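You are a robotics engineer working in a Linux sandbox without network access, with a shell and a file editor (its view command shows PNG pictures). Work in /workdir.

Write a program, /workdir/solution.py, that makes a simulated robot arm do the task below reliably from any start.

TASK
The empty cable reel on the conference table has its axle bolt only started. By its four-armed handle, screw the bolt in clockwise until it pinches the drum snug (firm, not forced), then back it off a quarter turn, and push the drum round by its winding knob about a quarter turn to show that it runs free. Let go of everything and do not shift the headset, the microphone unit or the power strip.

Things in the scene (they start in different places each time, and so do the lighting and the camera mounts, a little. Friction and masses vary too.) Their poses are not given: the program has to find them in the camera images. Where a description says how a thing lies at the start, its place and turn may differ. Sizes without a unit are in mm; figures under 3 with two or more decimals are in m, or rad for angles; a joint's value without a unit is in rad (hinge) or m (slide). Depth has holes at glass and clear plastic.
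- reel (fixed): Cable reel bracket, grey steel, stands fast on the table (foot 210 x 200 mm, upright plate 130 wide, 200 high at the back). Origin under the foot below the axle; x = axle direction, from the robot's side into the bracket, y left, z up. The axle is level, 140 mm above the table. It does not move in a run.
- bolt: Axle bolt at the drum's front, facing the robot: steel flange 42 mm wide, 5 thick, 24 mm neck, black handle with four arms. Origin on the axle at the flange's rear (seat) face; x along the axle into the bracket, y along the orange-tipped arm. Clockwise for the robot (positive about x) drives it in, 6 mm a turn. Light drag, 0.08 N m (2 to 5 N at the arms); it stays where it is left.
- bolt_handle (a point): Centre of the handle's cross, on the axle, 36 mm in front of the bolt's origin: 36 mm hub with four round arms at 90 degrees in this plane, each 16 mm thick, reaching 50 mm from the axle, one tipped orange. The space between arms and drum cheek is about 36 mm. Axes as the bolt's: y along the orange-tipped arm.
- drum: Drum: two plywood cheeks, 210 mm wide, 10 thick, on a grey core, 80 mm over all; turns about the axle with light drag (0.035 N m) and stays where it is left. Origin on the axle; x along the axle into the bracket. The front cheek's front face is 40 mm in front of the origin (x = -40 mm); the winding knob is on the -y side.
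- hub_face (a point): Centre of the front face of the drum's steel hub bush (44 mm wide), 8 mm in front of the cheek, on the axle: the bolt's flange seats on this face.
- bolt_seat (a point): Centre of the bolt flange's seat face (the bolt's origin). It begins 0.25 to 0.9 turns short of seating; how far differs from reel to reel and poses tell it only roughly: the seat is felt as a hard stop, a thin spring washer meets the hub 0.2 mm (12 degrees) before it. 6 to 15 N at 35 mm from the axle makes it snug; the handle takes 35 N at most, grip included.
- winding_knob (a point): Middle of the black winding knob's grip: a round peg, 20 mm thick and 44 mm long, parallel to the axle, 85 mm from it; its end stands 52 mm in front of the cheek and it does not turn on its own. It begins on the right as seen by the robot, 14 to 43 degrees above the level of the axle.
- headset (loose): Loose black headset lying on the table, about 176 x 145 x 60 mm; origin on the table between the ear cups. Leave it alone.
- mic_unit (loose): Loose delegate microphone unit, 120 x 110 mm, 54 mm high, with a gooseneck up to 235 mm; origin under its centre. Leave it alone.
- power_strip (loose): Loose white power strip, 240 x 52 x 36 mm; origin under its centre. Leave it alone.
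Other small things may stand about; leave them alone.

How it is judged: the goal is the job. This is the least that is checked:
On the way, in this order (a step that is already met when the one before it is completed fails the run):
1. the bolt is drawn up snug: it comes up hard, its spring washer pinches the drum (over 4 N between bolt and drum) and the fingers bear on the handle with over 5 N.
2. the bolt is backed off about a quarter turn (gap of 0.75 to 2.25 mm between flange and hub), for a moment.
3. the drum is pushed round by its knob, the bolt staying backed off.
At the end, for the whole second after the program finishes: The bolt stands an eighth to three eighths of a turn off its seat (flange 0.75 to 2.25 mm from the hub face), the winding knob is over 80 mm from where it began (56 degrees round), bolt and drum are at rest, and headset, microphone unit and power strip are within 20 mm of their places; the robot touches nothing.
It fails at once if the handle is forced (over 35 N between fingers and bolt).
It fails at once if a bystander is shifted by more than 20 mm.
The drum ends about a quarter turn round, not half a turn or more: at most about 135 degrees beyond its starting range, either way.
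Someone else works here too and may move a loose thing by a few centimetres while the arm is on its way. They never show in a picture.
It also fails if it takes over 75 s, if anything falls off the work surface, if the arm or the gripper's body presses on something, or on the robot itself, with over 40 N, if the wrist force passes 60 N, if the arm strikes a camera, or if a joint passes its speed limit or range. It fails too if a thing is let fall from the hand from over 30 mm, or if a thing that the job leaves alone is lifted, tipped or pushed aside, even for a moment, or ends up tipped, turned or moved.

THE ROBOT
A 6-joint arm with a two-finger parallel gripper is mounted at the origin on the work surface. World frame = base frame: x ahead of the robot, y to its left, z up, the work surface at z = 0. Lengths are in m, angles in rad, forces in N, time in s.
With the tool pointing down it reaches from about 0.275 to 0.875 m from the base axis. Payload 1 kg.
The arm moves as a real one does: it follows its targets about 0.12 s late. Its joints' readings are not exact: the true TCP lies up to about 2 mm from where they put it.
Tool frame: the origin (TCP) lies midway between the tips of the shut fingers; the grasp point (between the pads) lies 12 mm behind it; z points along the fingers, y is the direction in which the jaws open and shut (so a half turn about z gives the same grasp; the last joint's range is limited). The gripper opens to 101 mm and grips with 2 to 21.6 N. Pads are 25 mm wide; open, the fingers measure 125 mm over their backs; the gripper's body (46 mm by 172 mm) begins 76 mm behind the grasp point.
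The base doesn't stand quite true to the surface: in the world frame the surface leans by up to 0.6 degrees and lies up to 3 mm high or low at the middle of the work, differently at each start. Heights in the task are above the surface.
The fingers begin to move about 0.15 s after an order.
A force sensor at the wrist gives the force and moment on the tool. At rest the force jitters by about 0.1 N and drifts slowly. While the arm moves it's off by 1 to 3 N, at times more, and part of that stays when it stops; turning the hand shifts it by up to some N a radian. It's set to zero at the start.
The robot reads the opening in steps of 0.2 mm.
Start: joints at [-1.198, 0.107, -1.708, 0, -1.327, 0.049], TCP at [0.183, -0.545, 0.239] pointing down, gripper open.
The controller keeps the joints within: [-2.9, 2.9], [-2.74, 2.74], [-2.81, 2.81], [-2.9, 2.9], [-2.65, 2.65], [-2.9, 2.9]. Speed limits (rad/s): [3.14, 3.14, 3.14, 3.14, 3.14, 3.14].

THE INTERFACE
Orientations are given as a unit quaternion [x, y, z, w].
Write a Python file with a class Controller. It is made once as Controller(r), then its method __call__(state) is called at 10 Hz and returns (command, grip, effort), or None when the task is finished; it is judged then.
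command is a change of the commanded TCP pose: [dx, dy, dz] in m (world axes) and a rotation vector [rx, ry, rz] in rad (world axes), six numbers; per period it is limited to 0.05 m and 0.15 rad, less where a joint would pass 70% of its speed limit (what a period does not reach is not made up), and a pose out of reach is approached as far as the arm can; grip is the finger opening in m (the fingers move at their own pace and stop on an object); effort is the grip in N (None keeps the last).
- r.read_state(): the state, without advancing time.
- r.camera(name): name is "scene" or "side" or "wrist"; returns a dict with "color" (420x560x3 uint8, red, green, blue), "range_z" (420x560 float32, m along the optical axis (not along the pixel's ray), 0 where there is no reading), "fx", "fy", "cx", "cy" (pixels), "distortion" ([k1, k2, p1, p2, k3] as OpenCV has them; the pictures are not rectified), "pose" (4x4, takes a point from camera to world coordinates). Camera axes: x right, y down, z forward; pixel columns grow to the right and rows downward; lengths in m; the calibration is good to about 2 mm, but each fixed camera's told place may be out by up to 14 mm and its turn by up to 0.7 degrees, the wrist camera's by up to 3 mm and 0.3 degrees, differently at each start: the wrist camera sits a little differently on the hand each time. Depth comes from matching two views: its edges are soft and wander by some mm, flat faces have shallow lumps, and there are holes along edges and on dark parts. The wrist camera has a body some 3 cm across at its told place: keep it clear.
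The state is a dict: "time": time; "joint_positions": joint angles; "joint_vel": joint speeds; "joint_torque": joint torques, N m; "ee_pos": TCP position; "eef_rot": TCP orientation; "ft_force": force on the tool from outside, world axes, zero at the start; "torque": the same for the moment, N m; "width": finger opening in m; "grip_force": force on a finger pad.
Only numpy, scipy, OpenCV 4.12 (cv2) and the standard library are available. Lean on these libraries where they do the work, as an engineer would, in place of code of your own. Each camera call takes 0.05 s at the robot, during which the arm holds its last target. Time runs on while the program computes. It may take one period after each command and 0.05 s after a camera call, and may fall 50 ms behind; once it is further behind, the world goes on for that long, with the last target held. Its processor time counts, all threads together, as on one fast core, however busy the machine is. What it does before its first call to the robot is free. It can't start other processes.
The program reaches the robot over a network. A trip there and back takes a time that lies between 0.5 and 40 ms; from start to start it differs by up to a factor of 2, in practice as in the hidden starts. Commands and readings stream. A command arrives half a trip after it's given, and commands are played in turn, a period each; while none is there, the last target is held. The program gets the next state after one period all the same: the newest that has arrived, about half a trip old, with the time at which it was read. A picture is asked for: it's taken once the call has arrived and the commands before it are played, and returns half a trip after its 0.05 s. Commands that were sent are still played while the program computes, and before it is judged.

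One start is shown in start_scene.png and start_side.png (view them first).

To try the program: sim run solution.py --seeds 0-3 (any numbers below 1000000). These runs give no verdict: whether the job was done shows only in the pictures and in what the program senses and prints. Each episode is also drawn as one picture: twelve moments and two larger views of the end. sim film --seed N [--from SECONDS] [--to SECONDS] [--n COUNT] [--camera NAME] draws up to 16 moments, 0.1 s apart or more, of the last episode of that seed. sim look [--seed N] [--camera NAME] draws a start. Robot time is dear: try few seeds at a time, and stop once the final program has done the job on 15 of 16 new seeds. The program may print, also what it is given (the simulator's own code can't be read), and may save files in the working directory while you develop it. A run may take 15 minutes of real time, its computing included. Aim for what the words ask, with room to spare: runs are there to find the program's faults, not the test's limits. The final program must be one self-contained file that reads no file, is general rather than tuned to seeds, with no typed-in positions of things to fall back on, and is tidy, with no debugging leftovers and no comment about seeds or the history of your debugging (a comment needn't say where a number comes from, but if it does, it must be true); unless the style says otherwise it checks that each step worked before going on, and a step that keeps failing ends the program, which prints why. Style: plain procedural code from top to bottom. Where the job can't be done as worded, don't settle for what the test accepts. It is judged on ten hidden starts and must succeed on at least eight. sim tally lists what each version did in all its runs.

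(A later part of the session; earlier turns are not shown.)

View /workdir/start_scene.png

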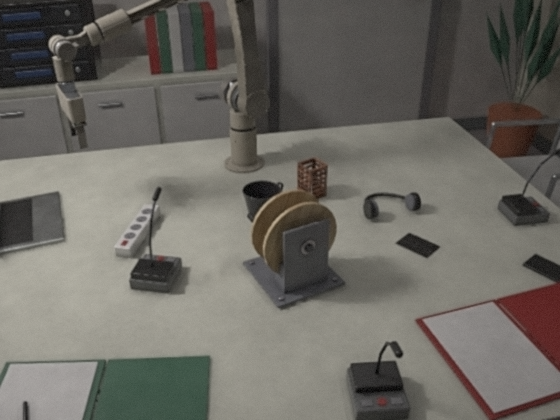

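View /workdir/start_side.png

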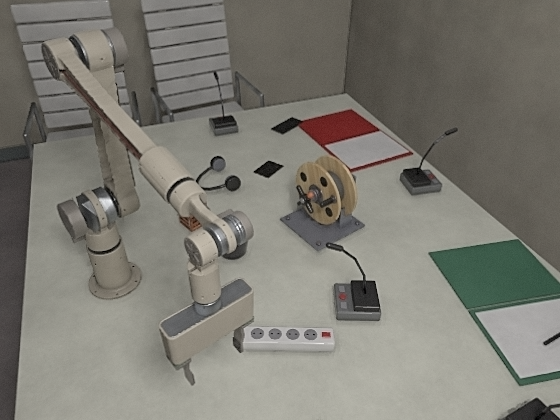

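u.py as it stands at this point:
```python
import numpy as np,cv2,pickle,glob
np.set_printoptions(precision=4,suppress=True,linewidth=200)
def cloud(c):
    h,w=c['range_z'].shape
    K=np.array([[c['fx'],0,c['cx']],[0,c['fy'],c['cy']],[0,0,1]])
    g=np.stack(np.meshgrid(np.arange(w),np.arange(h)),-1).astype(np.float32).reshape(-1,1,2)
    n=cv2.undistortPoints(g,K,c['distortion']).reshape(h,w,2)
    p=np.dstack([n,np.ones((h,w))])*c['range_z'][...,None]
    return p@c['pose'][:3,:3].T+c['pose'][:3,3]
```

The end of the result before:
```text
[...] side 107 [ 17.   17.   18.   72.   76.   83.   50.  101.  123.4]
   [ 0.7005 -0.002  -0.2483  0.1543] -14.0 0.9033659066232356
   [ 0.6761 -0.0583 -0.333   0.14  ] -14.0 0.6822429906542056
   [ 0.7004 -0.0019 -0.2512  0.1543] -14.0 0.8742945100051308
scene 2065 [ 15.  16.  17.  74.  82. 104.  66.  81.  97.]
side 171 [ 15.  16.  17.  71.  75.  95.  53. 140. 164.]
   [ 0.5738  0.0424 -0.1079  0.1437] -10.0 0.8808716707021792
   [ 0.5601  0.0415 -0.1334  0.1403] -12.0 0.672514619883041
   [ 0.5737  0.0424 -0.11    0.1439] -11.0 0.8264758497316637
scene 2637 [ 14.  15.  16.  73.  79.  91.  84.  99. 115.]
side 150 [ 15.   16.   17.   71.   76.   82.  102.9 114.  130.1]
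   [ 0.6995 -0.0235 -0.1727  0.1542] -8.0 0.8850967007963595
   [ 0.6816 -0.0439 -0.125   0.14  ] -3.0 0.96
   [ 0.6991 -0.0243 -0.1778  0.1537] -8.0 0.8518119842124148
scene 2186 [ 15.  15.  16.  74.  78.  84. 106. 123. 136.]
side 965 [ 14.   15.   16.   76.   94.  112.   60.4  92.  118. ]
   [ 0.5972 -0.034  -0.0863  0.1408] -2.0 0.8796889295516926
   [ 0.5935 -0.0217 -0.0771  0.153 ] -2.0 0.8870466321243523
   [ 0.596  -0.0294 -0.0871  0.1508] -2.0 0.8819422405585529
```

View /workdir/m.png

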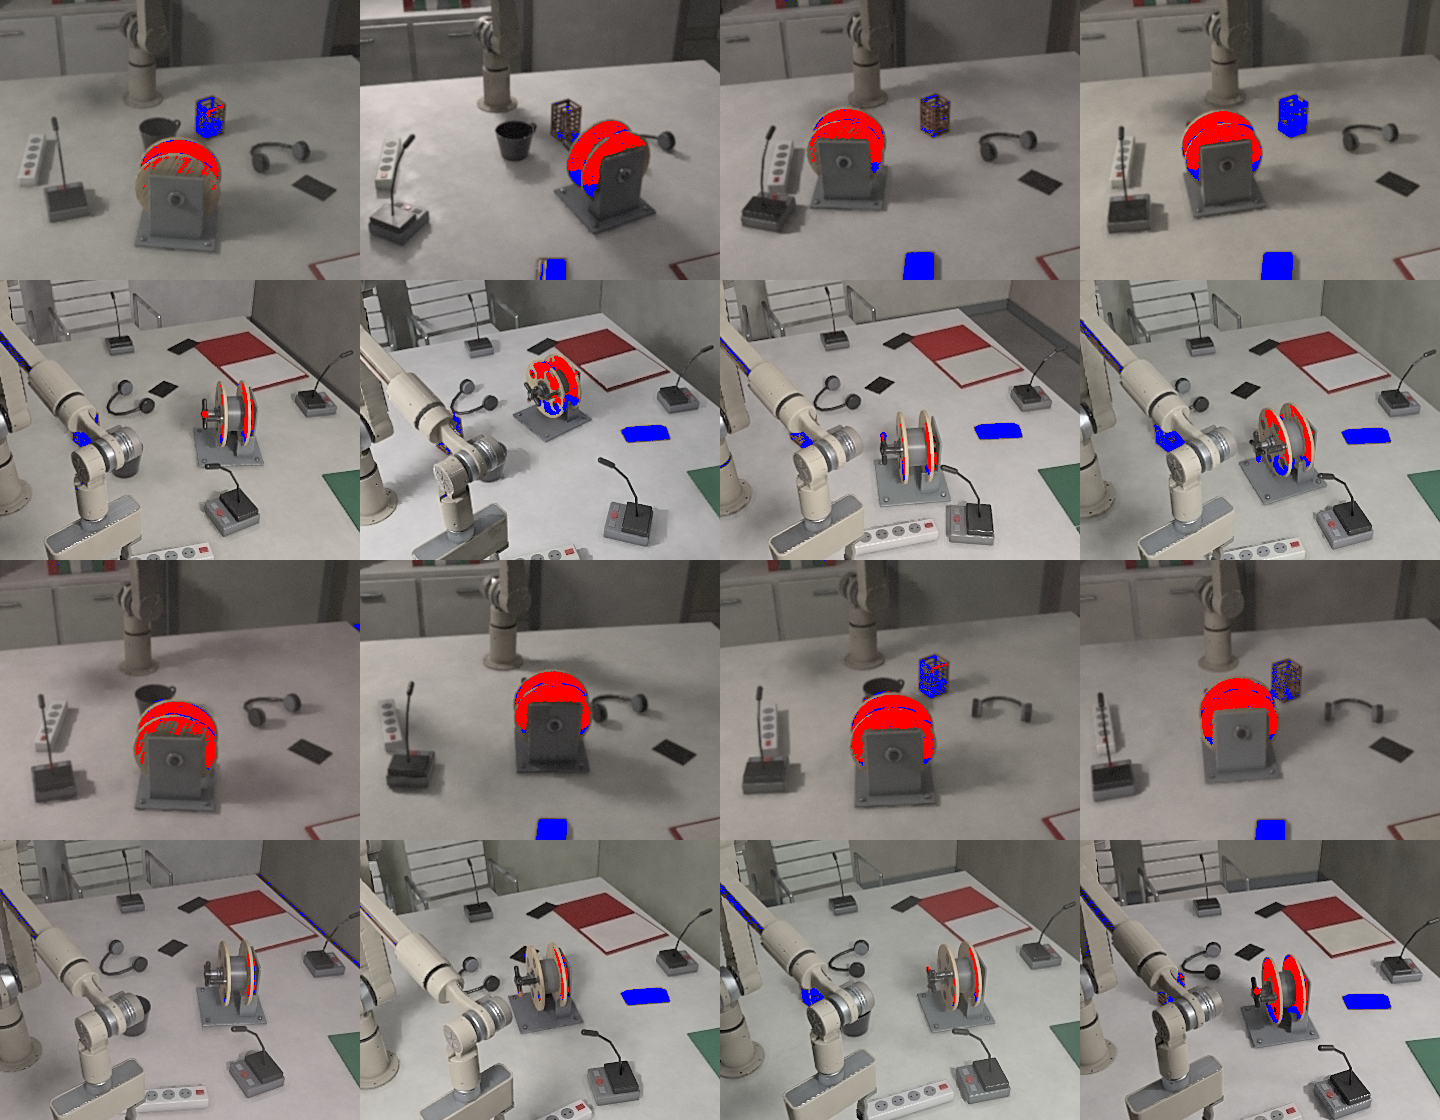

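```bash
cd /workdir; cat > base.py <<'E'
import cv2
import numpy as np
from scipy.optimize import least_squares
from scipy.spatial.transform import Rotation as Rot
from types import SimpleNamespace
def fk(q):
    a=Rot.from_euler('z',q[0]);b=a*Rot.from_euler('y',q[1]);c=b*Rot.from_euler('YZ',[-q[2],q[3]]);d=c*Rot.from_euler('YZ',[-q[4],q[5]+np.pi])
    return a.apply([0,.0127,.2654])+b.apply([0,0,.4095])+c.apply([0,-.0409,.5468])+d.apply([0,0,.3021]),d
def ik(p,R,q0):
    def f(q):
        a,b=fk(q);return np.r_[a-p,.3*(b*R.inv()).as_rotvec()]
    return least_squares(f,q0).x
def cloud(c):
    h,w=c['range_z'].shape
    K=np.array([[c['fx'],0,c['cx']],[0,c['fy'],c['cy']],[0,0,1]])
    g=np.stack(np.meshgrid(np.arange(w),np.arange(h)),-1).astype(np.float32).reshape(-1,1,2)
    n=cv2.undistortPoints(g,K,c['distortion']).reshape(h,w,2)
    p=np.dstack([n,np.ones((h,w))])*c['range_z'][...,None]
    return p@c['pose'][:3,:3].T+c['pose'][:3,3]
def coarse(cs):
    PP=[]
    for c in cs:
        P=cloud(c);h=cv2.cvtColor(cv2.GaussianBlur(c['color'],(3,3),0),cv2.COLOR_RGB2HSV)
        m=(h[...,0]>=10)&(h[...,0]<=28)&(h[...,1]>60)&(h[...,2]>40)
        r=np.hypot(P[...,0],P[...,1])
        PP.append(P[m&(c['range_z']>0)&(P[...,2]>.13)&(P[...,2]<.28)&(r>.35)&(r<.95)&(P[...,0]>.3)])
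    P=np.vstack(PP)[::4]
    def f(x):
        d=P-[x[0],x[1],.14];a=d[:,0]*np.cos(x[2])+d[:,1]*np.sin(x[2]);b=-d[:,0]*np.sin(x[2])+d[:,1]*np.cos(x[2])
        return np.r_[abs(a)-.035,np.maximum(np.hypot(b,d[:,2])-.103,0)]
    m=np.median(P,0)
    return min((least_squares(f,[m[0]+dx,m[1],np.arctan2(m[1],m[0])+dy],loss='cauchy',f_scale=.006) for dx in(-.035,0,.035) for dy in(-.3,0,.3)),key=lambda s:s.cost).x
E
cat base.py > p2.py; cat >> p2.py <<'E'
import pickle
def step(a,p,R):
    c=np.r_[p-a.p,(R*a.R.inv()).as_rotvec()];a.p=p;a.R=R
    a.s=yield c,a.g,10
def ease(n): t=np.arange(1,n+1)/n; return t*t*(3-2*t)
def move(a,p,n):
    p0=a.p
    for t in ease(n): yield from step(a,p0+t*(p-p0),a.R)
def wait(a,n):
    for i in range(n): yield from step(a,a.p,a.R)
def job(r):
    a=SimpleNamespace(g=0.)
    cs=[r.camera(n) for n in('scene','side')]
    x=coarse(cs);print(x)
    a.s=r.read_state();a.p=a.s['ee_pos'];a.R=Rot.from_quat(a.s['eef_rot']);print(a.s['time'],a.p)
    Y=Rot.from_euler('z',x[2]);O=np.r_[x[:2],.14]+Y.apply([-.087,0,0])
    R=Y*Rot.from_euler('XY',[-30,-20],degrees=True)*Rot.from_matrix(np.diag([-1,1,-1]))
    W=Y*Rot.from_euler('x',-30,degrees=True)
    q0=a.s['joint_positions'];q0=ik(a.p+[0,0,.12],a.R,q0)
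    yield from move(a,a.p+[0,0,.12],7)
    p=O+W.apply([-.11,0,.15])
    q1=ik(p,R,[np.arctan2(p[1],p[0]),0,-2,-.6,-1,-2.6]);print(q1)
    for t in ease(30): yield from step(a,*fk(q0+t*(q1-q0)))
    out=[]
    for d in([-.11,0,.15],[-.11,0,.09],[-.04,0,.09],[-.02,0,.075]):
        yield from move(a,O+W.apply(d),8);yield from wait(a,4)
        out.append((r.camera('wrist'),a.s));print(a.s['time'],a.s['ee_pos']-a.p,(Rot.from_quat(a.s['eef_rot'])*a.R.inv()).as_rotvec(),a.s['ft_force'])
    pickle.dump((x,out),open(f'd/w_{x[0]:.3f}.pkl','wb'))
class Controller:
    def __init__(s,r): s.j=job(r);s.st=False
    def __call__(s,st):
        try:
            if not s.st: s.st=True;return next(s.j)
            return s.j.send(st)
        except StopIteration: return None
E
sim run p2.py --seeds 0-2
cat > a4.py <<'E'
from u import *
T=[]
for f in sorted(glob.glob('d/w_*')):
    x,o=pickle.load(open(f,'rb'));T.append(np.hstack([c['color'][...,::-1] for c,s in o]))
T.append(np.hstack([cv2.applyColorMap(np.clip(c['range_z']/.5*255,0,255).astype(np.uint8),cv2.COLORMAP_JET) for c,s in o]))
cv2.imwrite('m.png',np.vstack(T))
E
python3 a4.py
```

View /workdir/m.png

```text
seed 0: ran (10.28 s, 0.08 s of it while the program computed)
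  peaks (forces smoothed over 0.04 s; joint_speed as a share of its limit): {'wrist_N': 1.47, 'joint_speed': 0.27}
  printed:
    [ 0.71328049 -0.00360849 -0.29784808]
    0.2083 [ 0.1813549  -0.53886286  0.22565746]
    [ 0.57413226  0.11118781 -1.79238724 -0.60556818 -1.43657714 -2.21901162]
    5.1083 [ 0.001601   -0.00626609  0.01280651] [ 0.05278726 -0.2317492  -0.57350651] [-0.10006056 -4.05838845  1.15363648]
    6.375 [ 0.00181734 -0.00613359  0.01315937] [ 0.05336443 -0.23243087 -0.57341833] [ 0.33126908 -3.70884518  0.79257193]
    7.6417 [ 0.00137225 -0.00620867  0.01265765] [ 0.05255993 -0.23129799 -0.57348945] [ 0.1714478  -3.80618502  1.01393678]
    8.9083 [ 0.00159483 -0.00622307  0.01288832] [ 0.05288279 -0.23179921 -0.57359367] [-0.04613206 -4.03977417  1.15703657]
seed 1: ran (10.29 s, 0.11 s of it while the program computed)
  peaks (forces smoothed over 0.04 s; joint_speed as a share of its limit): {'wrist_N': 1.37, 'joint_speed': 0.31}
  printed:
    [0.66719078 0.1952858  0.26586978]
    0.225 [ 0.18140443 -0.53904496  0.23098466]
    [ 0.83690807 -0.16931571 -2.06935106 -0.65253997 -1.27123128 -2.45643774]
    5.125 [ 0.0015448  -0.0060755   0.00757288] [ 0.2732625  -0.344527   -0.93628661] [-2.41297222  2.26703325 -0.95590831]
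    6.3917 [ 0.00170013 -0.00588954  0.00776197] [ 0.27368657 -0.34477546 -0.9360957 ] [-2.71864292  2.51315727 -1.02076127]
    7.6583 [ 0.00131397 -0.00616836  0.00732095] [ 0.27256605 -0.34421267 -0.93629197] [-2.96003816  2.22520667 -0.87946857]
    8.925 [ 0.0015348  -0.00603473  0.00756866] [ 0.27319803 -0.344514   -0.93628486] [-2.83087691  2.42119987 -1.03427544]
seed 2: ran (10.26 s, 0.07 s of it while the program computed)
  peaks (forces smoothed over 0.04 s; joint_speed as a share of its limit): {'wrist_N': 1.07, 'joint_speed': 0.26}
  printed:
    [ 0.54121152 -0.12340724 -0.22607349]
    0.1833 [ 0.18358945 -0.54467823  0.23833981]
    [ 0.54326535 -0.51683445 -2.32519877 -0.61767288 -1.4579147  -2.35533765]
    5.0833 [-0.00065214 -0.00044404  0.00013787] [ 0.06740139 -0.27473955 -0.60807062] [-0.65715956  0.28090383  0.07226547]
    6.35 [-0.00040799 -0.00035355  0.00046091] [ 0.06780279 -0.27539079 -0.6079751 ] [-0.85104057  0.52516695 -0.00197923]
    7.6167 [-8.67189820e-04 -4.49546070e-04 -5.66647236e-05] [ 0.06707403 -0.27424795 -0.60799815] [-0.98177133  0.2465926  -0.146515  ]
    8.8833 [-0.00062592 -0.00040223  0.00022437] [ 0.06747247 -0.27483248 -0.60802253] [-0.96745585  0.11746844 -0.14600711]
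seed 0 drawn, picture: /workdir/pics/film_11_0.png
seed 1 drawn, picture: /workdir/pics/film_11_1.png
seed 2 drawn, picture: /workdir/pics/film_11_2.png
3 run
```

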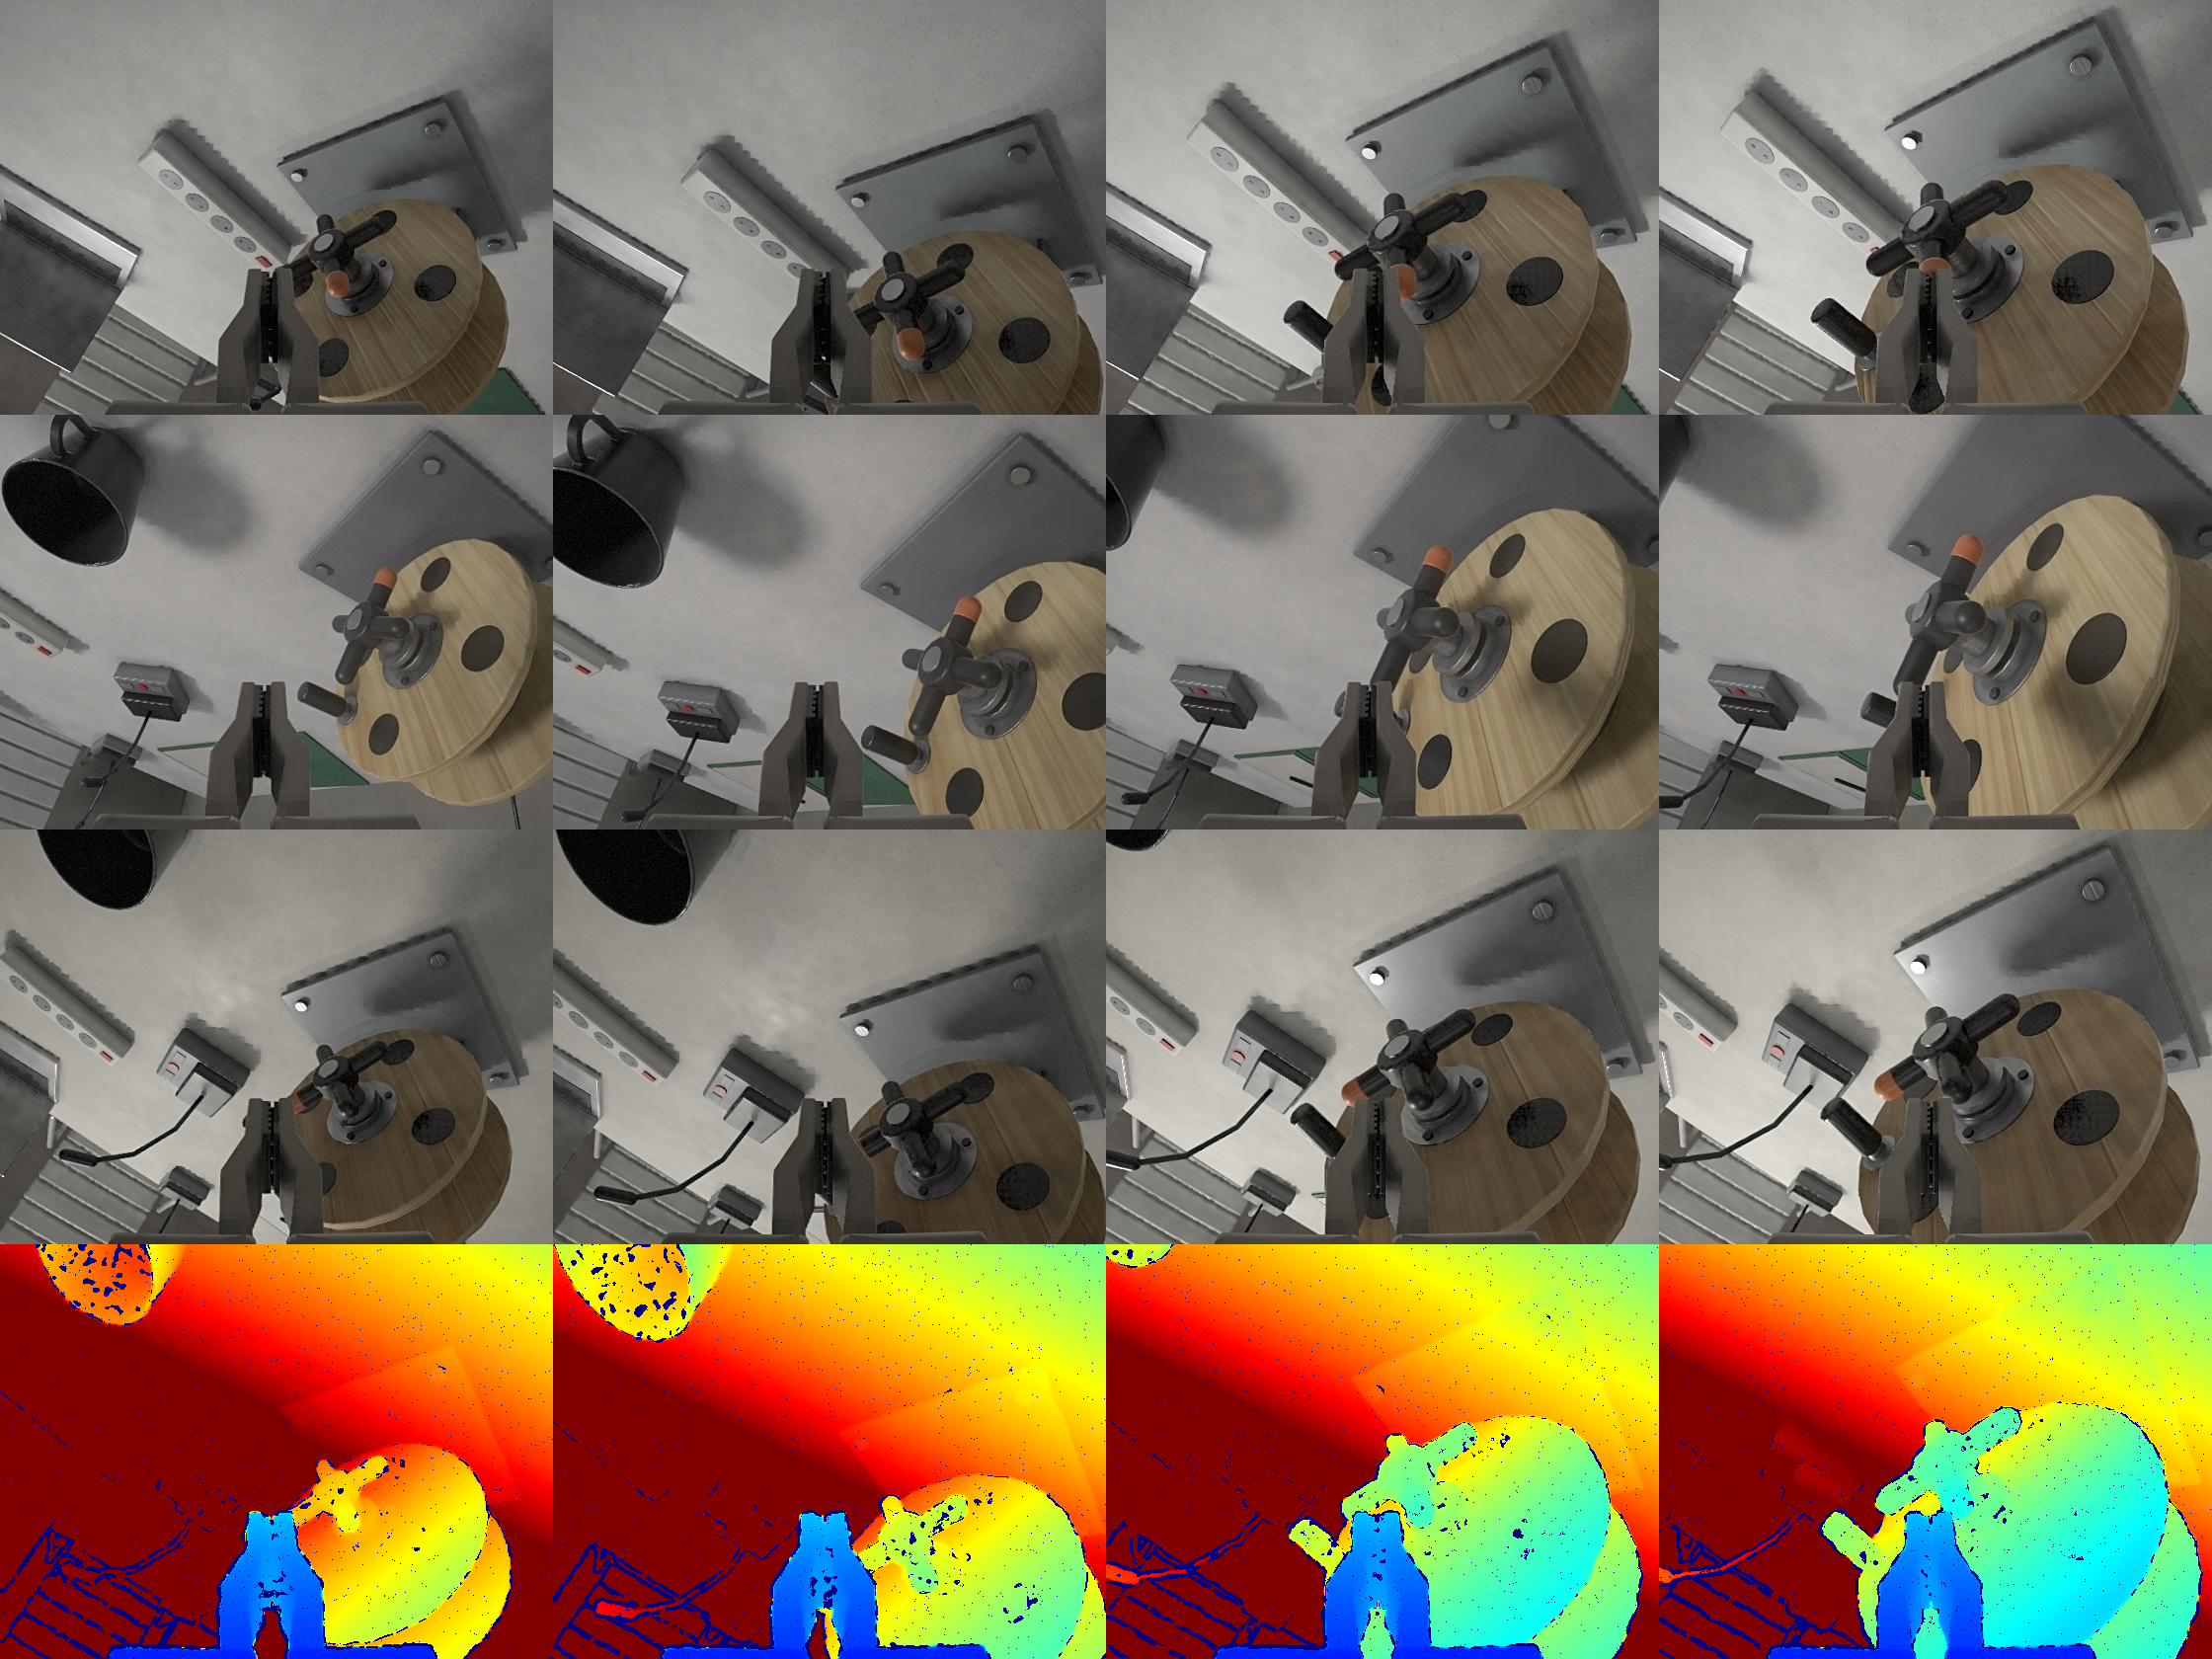

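```bash
cd /workdir; cat > a5.py <<'E'
from u import *
from base import *
T=[]
def plot(a,b,col,s=2500,n=560):
    im=np.full((n,n,3),255,np.uint8);k=int(s*.01)
    im[n//2%k::k]=225;im[:,n//2%k::k]=225;im[n//2]=150;im[:,n//2]=150
    i=(n/2-b*s).astype(int);j=(n/2+a*s).astype(int);m=(i>=0)&(i<n)&(j>=0)&(j<n);im[i[m],j[m]]=col[m];return im
for f in sorted(glob.glob('d/w_*')):
    x,o=pickle.load(open(f,'rb'));c,s=o[3]
    P=cloud(c)[c['range_z']>0];C=c['color'][c['range_z']>0][:,::-1]
    L=Rot.from_euler('z',x[2]).inv().apply(P-[x[0],x[1],.14])
    F=Rot.from_quat(s['eef_rot']).inv().apply(P-s['ee_pos'])
    m=(L[:,0]<-.06)&(L[:,0]>-.12);m2=abs(L[:,2])<.11;m3=(abs(F[:,0])<.03)&(F[:,2]<.01)
    T.append(np.hstack([plot(-L[m,1],L[m,2],C[m]),plot(-L[m2,1],L[m2,0]+.05,C[m2]),plot(F[m3,1],F[m3,2]+.03,C[m3],5000),plot(F[m3,0],F[m3,2]+.03,C[m3],5000)]))
cv2.imwrite('m.png',np.vstack(T))
E
python3 a5.py
```

View /workdir/m.png

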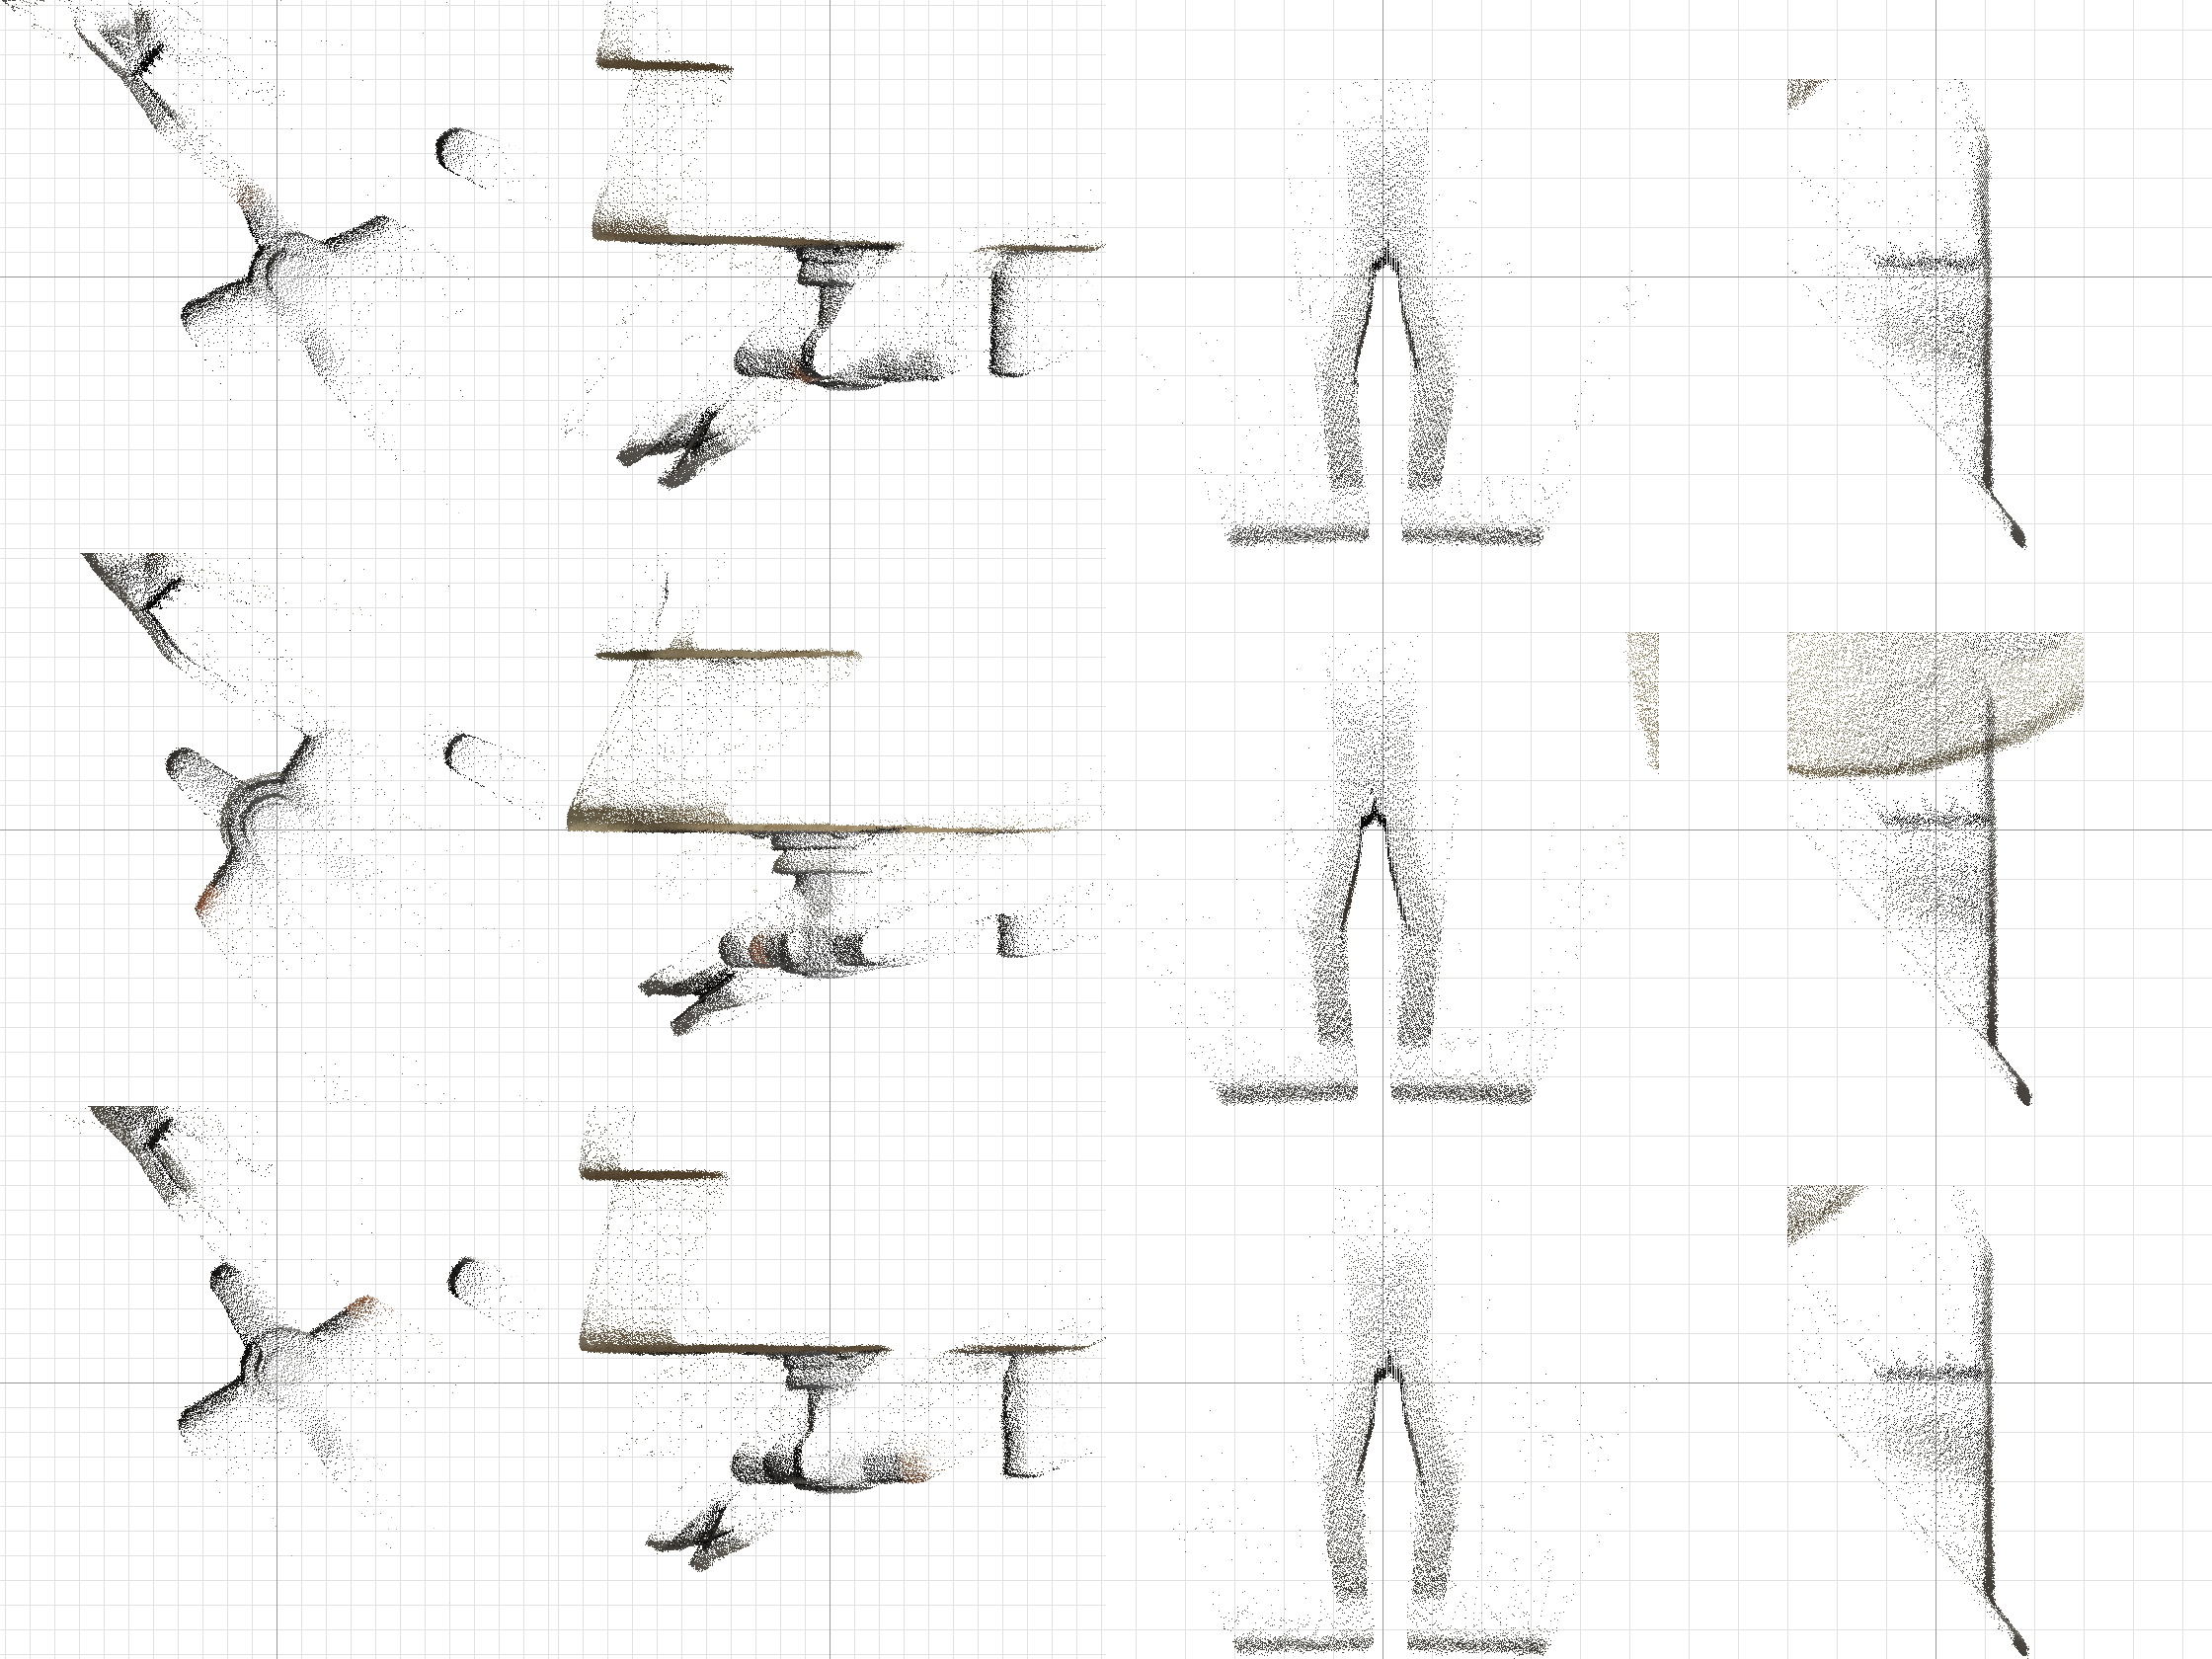

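```bash
cd /workdir; cat > solution.py <<'E'
"""Snug a cable reel's axle bolt, back it off a quarter turn, and turn the drum by its knob.

The hand comes from above, leaning to the left (away from the knob), with the wrist camera
on the robot's side. The shut fingers push the handle's uppermost arm round, stroke by stroke,
and the camera measures the handle after every stroke.

Places at the reel are given in the work frame as (depth, right, up): its origin is the centre
of the handle, depth runs along the axle into the bracket, and up leans with the hand.
Angles about the axle count clockwise from up, as the robot sees them.
"""
from types import SimpleNamespace

import cv2
import numpy as np
from scipy.optimize import least_squares
from scipy.spatial.transform import Rotation

DEG = np.pi / 180
QUARTER = np.pi / 2
PERIOD = 0.1

# The reel
AXLE_HEIGHT = 0.140
CHEEK_RADIUS = 0.105
CHEEK_SPACING = 0.070
CHEEK_TO_CENTRE = 0.040
HANDLE_TO_CHEEK = 0.047
HUB_RADIUS = 0.018
HUB_HALF_LENGTH = 0.010
ARM_RADIUS = 0.008
ARM_LENGTH = 0.042          # to the centre of the rounded end
KNOB_ORBIT = 0.085
KNOB_RADIUS = 0.010

# The hand
LEAN_LEFT = 30 * DEG
LEAN_BACK = 20 * DEG
FINGER_THICKNESS = 0.0085
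WRIST_LIMIT = 2.8
TRAVEL_HEIGHT = 0.36
SURVEY = (-0.06, -0.06, 0.13)
HOVER_DEPTH = -0.010
HOVER_UP = 0.078

# Strokes on the handle
PUSH_RADIUS = 0.034
RUN_UP = 0.008
FIRST_ANGLE = -40 * DEG
LAST_ANGLE = 57 * DEG
BUMP_FORCE = 8.0


class StepFailed(Exception):
    """A step did not work; the message says why."""


def wrap(angle, period=2 * np.pi):
    return (angle + period / 2) % period - period / 2


# ---------------------------------------------------------------- kinematics and motion

def forward(q):
    """TCP position and orientation for the joint angles q."""
    base = Rotation.from_euler("z", q[0])
    upper = base * Rotation.from_euler("y", q[1])
    fore = upper * Rotation.from_euler("YZ", [-q[2], q[3]])
    hand = fore * Rotation.from_euler("YZ", [-q[4], q[5] + np.pi])
    pos = (base.apply([0, 0.0127, 0.2654]) + upper.apply([0, 0, 0.4095])
           + fore.apply([0, -0.0409, 0.5468]) + hand.apply([0, 0, 0.3021]))
    return pos, hand


def inverse(pos, rot):
    """Joint angles for a TCP pose: elbow up, last joint turned the negative way."""
    def error(q):
        p, r = forward(q)
        return np.r_[p - pos, 0.3 * (r * rot.inv()).as_rotvec()]
    return least_squares(error, [np.arctan2(pos[1], pos[0]), 0, -2, -0.6, -1, -2.6]).x


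def step(arm, pos, rot=None):
    """Command a pose for one period and take in the next state."""
    rot = arm.rot if rot is None else rot
    command = np.r_[pos - arm.pos, (rot * arm.rot.inv()).as_rotvec()]
    arm.pos, arm.rot = pos, rot
    arm.state = yield command, arm.opening, arm.effort


def hold(arm, periods):
    """Stand still; returns the mean wrist force over the last two periods."""
    forces = []
    for _ in range(periods):
        yield from step(arm, arm.pos)
        forces.append(arm.state["ft_force"])
    return np.mean(forces[-2:], axis=0)


def ease(duration):
    """Progress from 0 to 1, period by period, with a gentle start and stop."""
    count = max(3, int(np.ceil(duration / PERIOD)))
    t = np.arange(1, count + 1) / count
    return t * t * (3 - 2 * t)


def move(arm, pos, rot=None, speed=0.12, guard=None):
    """Move straight to a pose. Stops and returns False if the force changes by over guard."""
    start, start_rot, start_force = arm.pos, arm.rot, arm.state["ft_force"]
    turn = np.zeros(3) if rot is None else (rot * start_rot.inv()).as_rotvec()
    for t in ease(max(np.linalg.norm(pos - start) / speed, np.linalg.norm(turn) / 0.6)):
        yield from step(arm, start + t * (pos - start), Rotation.from_rotvec(t * turn) * start_rot)
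        if guard and np.linalg.norm(arm.state["ft_force"] - start_force) > guard:
            return False
    return True


def swing(arm, goal):
    """Move straight in joint space, within the limits of a command."""
    start = arm.state["joint_positions"]
    poses = [forward(q) for q in np.linspace(start, goal, 21)]
    fastest = max(max(np.linalg.norm(b[0] - a[0]) / 0.4, (b[1] * a[1].inv()).magnitude() / 1.35)
                  for a, b in zip(poses, poses[1:]))
    for t in ease(1.5 * 20 * fastest):
        yield from step(arm, *forward(start + t * (goal - start)))


def settle(arm):
    """Let the arm come to rest and take its measured pose for the commanded one."""
    yield from hold(arm, 5)
    arm.pos = arm.state["ee_pos"]
    arm.rot = Rotation.from_quat(arm.state["eef_rot"])


# ---------------------------------------------------------------- the work frame

def work_frame(centre, yaw, lean=LEAN_LEFT):
    tilt = Rotation.from_euler("ZX", [yaw, -lean])
    hand = tilt * Rotation.from_euler("y", np.pi - LEAN_BACK)
    return SimpleNamespace(centre=centre, yaw=yaw, lean=lean, hand=hand,
                           axes=tilt.as_matrix() * [1, -1, 1])


def to_world(frame, place):
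    return frame.centre + np.asarray(place) @ frame.axes.T


def to_work(frame, points):
    return (points - frame.centre) @ frame.axes


def on_circle(depth, radius, angle):
    return np.array([depth, radius * np.sin(angle), radius * np.cos(angle)])


# ---------------------------------------------------------------- vision

def picture(robot, name):
    """World points and their HSV colours from one camera, without the depth's soft edges."""
    shot = robot.camera(name)
    depth = shot["range_z"]
    kernel = np.ones((3, 3), np.uint8)
    spread = cv2.dilate(depth, kernel) - cv2.erode(np.where(depth > 0, depth, 9), kernel)
    rows, cols = np.nonzero((depth > 0) & (depth < 2.0) & (spread < 0.03 * depth))
    matrix = np.array([[shot["fx"], 0, shot["cx"]], [0, shot["fy"], shot["cy"]], [0, 0, 1]])
    pixels = np.stack([cols, rows], axis=1).astype(np.float32)[:, None]
    rays = cv2.undistortPoints(pixels, matrix, np.asarray(shot["distortion"]))[:, 0]
    points = np.c_[rays, np.ones(len(rays))] * depth[rows, cols, None]
    hsv = cv2.cvtColor(cv2.GaussianBlur(shot["color"], (3, 3), 0), cv2.COLOR_RGB2HSV)
    return points @ shot["pose"][:3, :3].T + shot["pose"][:3, 3], hsv[rows, cols]


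def is_plywood(hsv):
    return (hsv[:, 0] >= 11) & (hsv[:, 0] <= 30) & (hsv[:, 1] > 55) & (hsv[:, 2] > 25)


def is_orange(hsv):
    return ((hsv[:, 0] <= 12) | (hsv[:, 0] >= 175)) & (hsv[:, 1] > 100) & (hsv[:, 2] > 35)


def thin(points, count):
    return points[::max(1, len(points) // count)]


def robust_fit(error, guesses, scale):
    """The best outlier-proof least-squares fit from several first guesses."""
    fits = [least_squares(error, guess, loss="cauchy", f_scale=scale, x_scale="jac", max_nfev=40)
            for guess in guesses]
    return min(fits, key=lambda fit: fit.cost)


def find_reel(robot):
    """Rough work frame, from the two plywood cheeks as the fixed cameras see them."""
    wood = np.vstack([points[is_plywood(hsv)]
                      for points, hsv in (picture(robot, "scene"), picture(robot, "side"))])
    reach = np.hypot(wood[:, 0], wood[:, 1])
    wood = wood[(wood[:, 2] > AXLE_HEIGHT) & (wood[:, 2] < AXLE_HEIGHT + CHEEK_RADIUS + 0.03)
                & (wood[:, 0] > 0.3) & (reach < 0.95)]
    if len(wood) < 150:
        raise StepFailed("the fixed cameras do not show the drum")
    wood = thin(wood, 600)

    def off_cheeks(guess):
        local = to_work(work_frame(np.r_[guess[:2], AXLE_HEIGHT], guess[2]), wood)
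        beyond_rim = np.maximum(np.hypot(local[:, 1], local[:, 2]) - CHEEK_RADIUS, 0)
        return np.r_[np.abs(local[:, 0]) - CHEEK_SPACING / 2, beyond_rim]

    x, y, _ = np.median(wood, axis=0)
    fit = robust_fit(off_cheeks, [(x + shift, y, np.arctan2(y, x) + turn)
                                  for shift in (-0.035, 0, 0.035) for turn in (-0.3, 0, 0.3)], 0.006)
    if np.mean(np.abs(fit.fun[:len(wood)]) < 0.012) < 0.5:
        raise StepFailed("what the fixed cameras show does not fit the drum")
    drum = work_frame(np.r_[fit.x[:2], AXLE_HEIGHT], fit.x[2])
    return work_frame(to_world(drum, [-CHEEK_TO_CENTRE - HANDLE_TO_CHEEK, 0, 0]), drum.yaw)


def fit_cheek(frame, points, hsv):
    """The work frame squared up to the front cheek, at the handle's distance from it."""
    local = to_work(frame, points[is_plywood(hsv)])
    face = local[(np.abs(local[:, 0] - HANDLE_TO_CHEEK) < 0.04)
                 & (np.hypot(local[:, 1], local[:, 2]) < CHEEK_RADIUS)]
    if len(face) < 2000:
        raise StepFailed("the wrist camera does not show the drum's cheek")
    face = thin(face, 1500)
    world = to_world(frame, face)

    def off_face(guess):
        normal = np.array([np.cos(guess[1]), np.sin(guess[1]), 0])
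        return (world - frame.centre) @ normal - guess[0]

    distance, yaw = robust_fit(off_face, [(np.median(face[:, 0]), frame.yaw)], 0.002).x
    normal = np.array([np.cos(yaw), np.sin(yaw), 0])
    return work_frame(frame.centre + (distance - HANDLE_TO_CHEEK) * normal, yaw, frame.lean)


def off_handle(local, angle):
    """Distance of points from the surface of a handle at the origin."""
    radius = np.hypot(local[:, 1], local[:, 2])
    bearing = wrap(np.arctan2(local[:, 1], local[:, 2]) - angle, QUARTER)
    past_end = np.maximum(radius * np.cos(bearing) - ARM_LENGTH, 0)
    arms = np.sqrt(local[:, 0] ** 2 + (radius * np.sin(bearing)) ** 2 + past_end ** 2) - ARM_RADIUS
    hub = np.maximum(radius - HUB_RADIUS, np.abs(local[:, 0]) - HUB_HALF_LENGTH)
    return np.minimum(arms, hub)


def fit_handle(frame, points, hsv):
    """The handle's centre in the world and the angle of its orange-tipped arm."""
    local = to_work(frame, points)
    near = (np.abs(local[:, 0]) < 0.014) & (np.hypot(local[:, 1], local[:, 2]) < 0.068)
    if near.sum() < 500:
        raise StepFailed("the wrist camera does not show the handle")
    sample = thin(local[near], 700)
    _, right, up = np.median(sample, axis=0)
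    fit = robust_fit(lambda guess: off_handle(sample - guess[:3], guess[3]),
                     [(0, right, up, angle) for angle in (0, 30 * DEG, 60 * DEG)], 0.0015)
    if np.mean(np.abs(fit.fun) < 0.002) < 0.6:
        raise StepFailed("what the wrist camera shows does not fit the handle")
    orange = local[(np.abs(local[:, 0]) < 0.018) & is_orange(hsv)] - fit.x[:3]
    angles = fit.x[3] + QUARTER * np.arange(4)
    votes = [np.sum(np.linalg.norm(orange - on_circle(0, ARM_LENGTH, angle), axis=1) < 0.016)
             for angle in angles]
    if max(votes) < 8:
        raise StepFailed("the wrist camera does not show the handle's orange tip")
    return to_world(frame, fit.x[:3]), wrap(angles[np.argmax(votes)])


def fit_knob(frame, points):
    """The winding knob's angle."""
    local = to_work(frame, points)
    ring = local[(local[:, 0] > 0) & (local[:, 0] < HANDLE_TO_CHEEK - 0.014)
                 & (np.abs(np.hypot(local[:, 1], local[:, 2]) - KNOB_ORBIT) < 0.016)]
    angles = np.arange(-180, 180) * DEG
    votes = [np.sum(np.abs(np.linalg.norm((ring - on_circle(0, KNOB_ORBIT, angle))[:, 1:], axis=1)
                           - KNOB_RADIUS) < 0.002) for angle in angles]
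    if max(votes) < 60:
        raise StepFailed("the wrist camera does not show the winding knob")
    return angles[np.argmax(votes)]
E
cat solution.py > p3.py; cat >> p3.py <<'E'
import pickle
def fingertip(angle,sense):
    a=sense*angle
    right=PUSH_RADIUS*np.sin(a)-ARM_RADIUS*np.cos(a) if a>0 else ARM_LENGTH*np.sin(a)-ARM_RADIUS
    return np.array([0.002,sense*(right-FINGER_THICKNESS),PUSH_RADIUS*np.cos(a)+ARM_RADIUS*np.sin(a)])
def job(r):
    frame=find_reel(r)
    s=r.read_state()
    arm=SimpleNamespace(state=s,pos=s['ee_pos'],rot=Rotation.from_quat(s['eef_rot']),opening=0.,effort=20.)
    yield from move(arm,np.r_[arm.pos[:2],TRAVEL_HEIGHT],speed=.15)
    yield from settle(arm)
    sv=to_world(frame,SURVEY)
    q=inverse(np.r_[sv[:2],TRAVEL_HEIGHT],frame.hand);print(q)
    yield from swing(arm,q)
    yield from move(arm,sv,speed=.15)
    yield from settle(arm)
    print(arm.state['time'],arm.pos-sv,(arm.rot*frame.hand.inv()).as_rotvec())
    P,H=picture(r,'wrist');f0=frame
    frame=fit_cheek(frame,P,H);c,ang=fit_handle(frame,P,H);print('c',to_work(frame,c)*1e3,to_work(f0,c)*1e3,(frame.yaw-f0.yaw)/DEG)
    frame=work_frame(c,frame.yaw);print('ang',ang/DEG,'knob',fit_knob(frame,P)/DEG)
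    for k in range(5):
        a0=(ang-FIRST_ANGLE)%QUARTER+FIRST_ANGLE
        st=fingertip(a0,1)-[0,RUN_UP,0]
        yield from move(arm,to_world(frame,[0,st[1],HOVER_UP]),frame.hand)
        ok=yield from move(arm,to_world(frame,st),speed=.05,guard=BUMP_FORCE)
        assert ok
        F0=yield from hold(arm,4)
        def log(tag):
            F=(arm.state['ft_force']-F0)@frame.axes
            print(tag,'%.1f'%arm.state['time'],(to_work(frame,arm.pos)*1e3).round(1),((arm.state['ee_pos']-arm.pos)@frame.axes*1e3).round(1),F.round(1),arm.state['width'].__round__(4),round(arm.state['grip_force'],1))
            return np.hypot(F[1],F[2])
        yield from move(arm,to_world(frame,fingertip(a0,1)),speed=.016)
        seat=False
        for a in np.arange(a0,LAST_ANGLE,2.2*DEG):
            yield from step(arm,to_world(frame,fingertip(a,1)))
            if log('%d'%(a/DEG))>9: seat=True;break
        for i in range(10 if seat else 3):
            yield from step(arm,arm.pos);log('h')
        p=to_work(frame,arm.pos)
        yield from move(arm,to_world(frame,p+[0,-.008,.004]),speed=.03)
        yield from hold(arm,3);log('free')
        yield from move(arm,to_world(frame,[HOVER_DEPTH,-.02,HOVER_UP]),speed=.08)
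        yield from hold(arm,3)
        sh=r.camera('wrist');SH.append(sh)
        P,H=picture(r,'wrist');c,a2=fit_handle(frame,P,H)
        print('look',arm.state['time'],to_work(frame,c)*1e3,a2/DEG,wrap(a2-ang)/DEG,'knob',fit_knob(frame,P)/DEG);ang=a2
        if seat:break
    pickle.dump((frame,SH),open('d/s_%.3f.pkl'%frame.centre[0],'wb'))
SH=[]
class Controller:
    def __init__(s,r): s.j=job(r);s.st=False
    def __call__(s,st):
        try:
            if not s.st: s.st=True;return next(s.j)
            return s.j.send(st)
        except StopIteration: return None
E
cat > a6.py <<'E'
from solution import *
import pickle,glob,time
class Rb:
    def __init__(s,c):s.c=c
    def camera(s,n):return s.c[n]
cs=pickle.load(open('d/all.pkl','rb'))
for c in cs:
    t=time.time();f=find_reel(Rb(c));print(f.centre,f.yaw,time.time()-t,inverse(to_world(f,[0,.08,0]),f.hand)[5],inverse(to_world(f,[0,-.06,.08]),f.hand)[5])
for fn in sorted(glob.glob('d/w_*')):
    x,o=pickle.load(open(fn,'rb'))
    d=work_frame(np.r_[x[:2],.14],x[2]);f0=work_frame(to_world(d,[-.087,0,0]),x[2])
    for c,s in o:
      try:
        t=time.time();P,H=picture(Rb({'w':c}),'w');f=fit_cheek(f0,P,H);ce,a=fit_handle(f,P,H);print((ce*1e3).round(1),round(f.yaw/DEG,1),round(to_work(f,ce)[0]*1e3,1),round(a/DEG,1),end=' ');print(fit_knob(work_frame(ce,f.yaw),P)/DEG,time.time()-t)
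      except StepFailed as e:print(e)
E
python3 a6.py
```

```text
[0.63049133 0.02188681 0.14      ] -0.2938882126701014 0.12862277030944824 -2.358838527755462 -2.23504545796541
[0.58261375 0.17551352 0.14      ] 0.2606416205596967 0.0996251106262207 -2.600543224685144 -2.391087124157772
[ 0.45551873 -0.1094735   0.14      ] -0.21632450515009338 0.07767462730407715 -2.6287489275781684 -2.315759120327229
[ 0.48922814 -0.10099127  0.14      ] 0.0392392834527003 0.08139944076538086 -2.8848624674696306 -2.5215219053222473
[0.61567627 0.02143236 0.14      ] -0.2588618102818232 0.07354331016540527 -2.378920879848233 -2.2412503792190948
[0.48698279 0.05567685 0.14      ] -0.12603626036094115 0.0806112289428711 -2.38012390751428 -2.167347979116616
[ 0.61220447 -0.01279617  0.14      ] -0.1812933395010493 0.08715295791625977 -2.4872215101421293 -2.3142630381199183
[ 0.50934915 -0.02415575  0.14      ] -0.08357372903057496 0.07415175437927246 -2.5721737226456063 -2.309695595358445
[ 457.6 -112.3  139.4] -14.6 -0.0 5.5 the wrist camera does not show the winding knob
[ 457.7 -112.4  139.7] -14.5 -0.1 5.1 83.0 0.06965517997741699
[ 457.7 -112.   139.5] -14.6 -0.2 5.7 83.0 0.07443046569824219
[ 457.7 -112.1  139.4] -14.5 -0.3 5.8 83.0 0.0754842758178711
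[572.2 170.5 141.1] 15.2 -1.5 -116.7 101.0 0.06746220588684082
[572.4 170.4 141.1] 15.1 -1.3 -116.7 101.0 0.07064342498779297
[570.3 179.1 141.3] 15.1 -1.2 -104.0 the wrist camera does not show the winding knob
what the wrist camera shows does not fit the handle
[632.6  16.5 143.7] -17.1 0.4 87.6 the wrist camera does not show the winding knob
the wrist camera does not show the handle's orange tip
[632.6  16.7 144.1] -17.2 0.3 87.8 95.0 0.07823586463928223
[632.9  16.9 144.1] -17.2 0.5 87.7 95.0 0.08112359046936035
```

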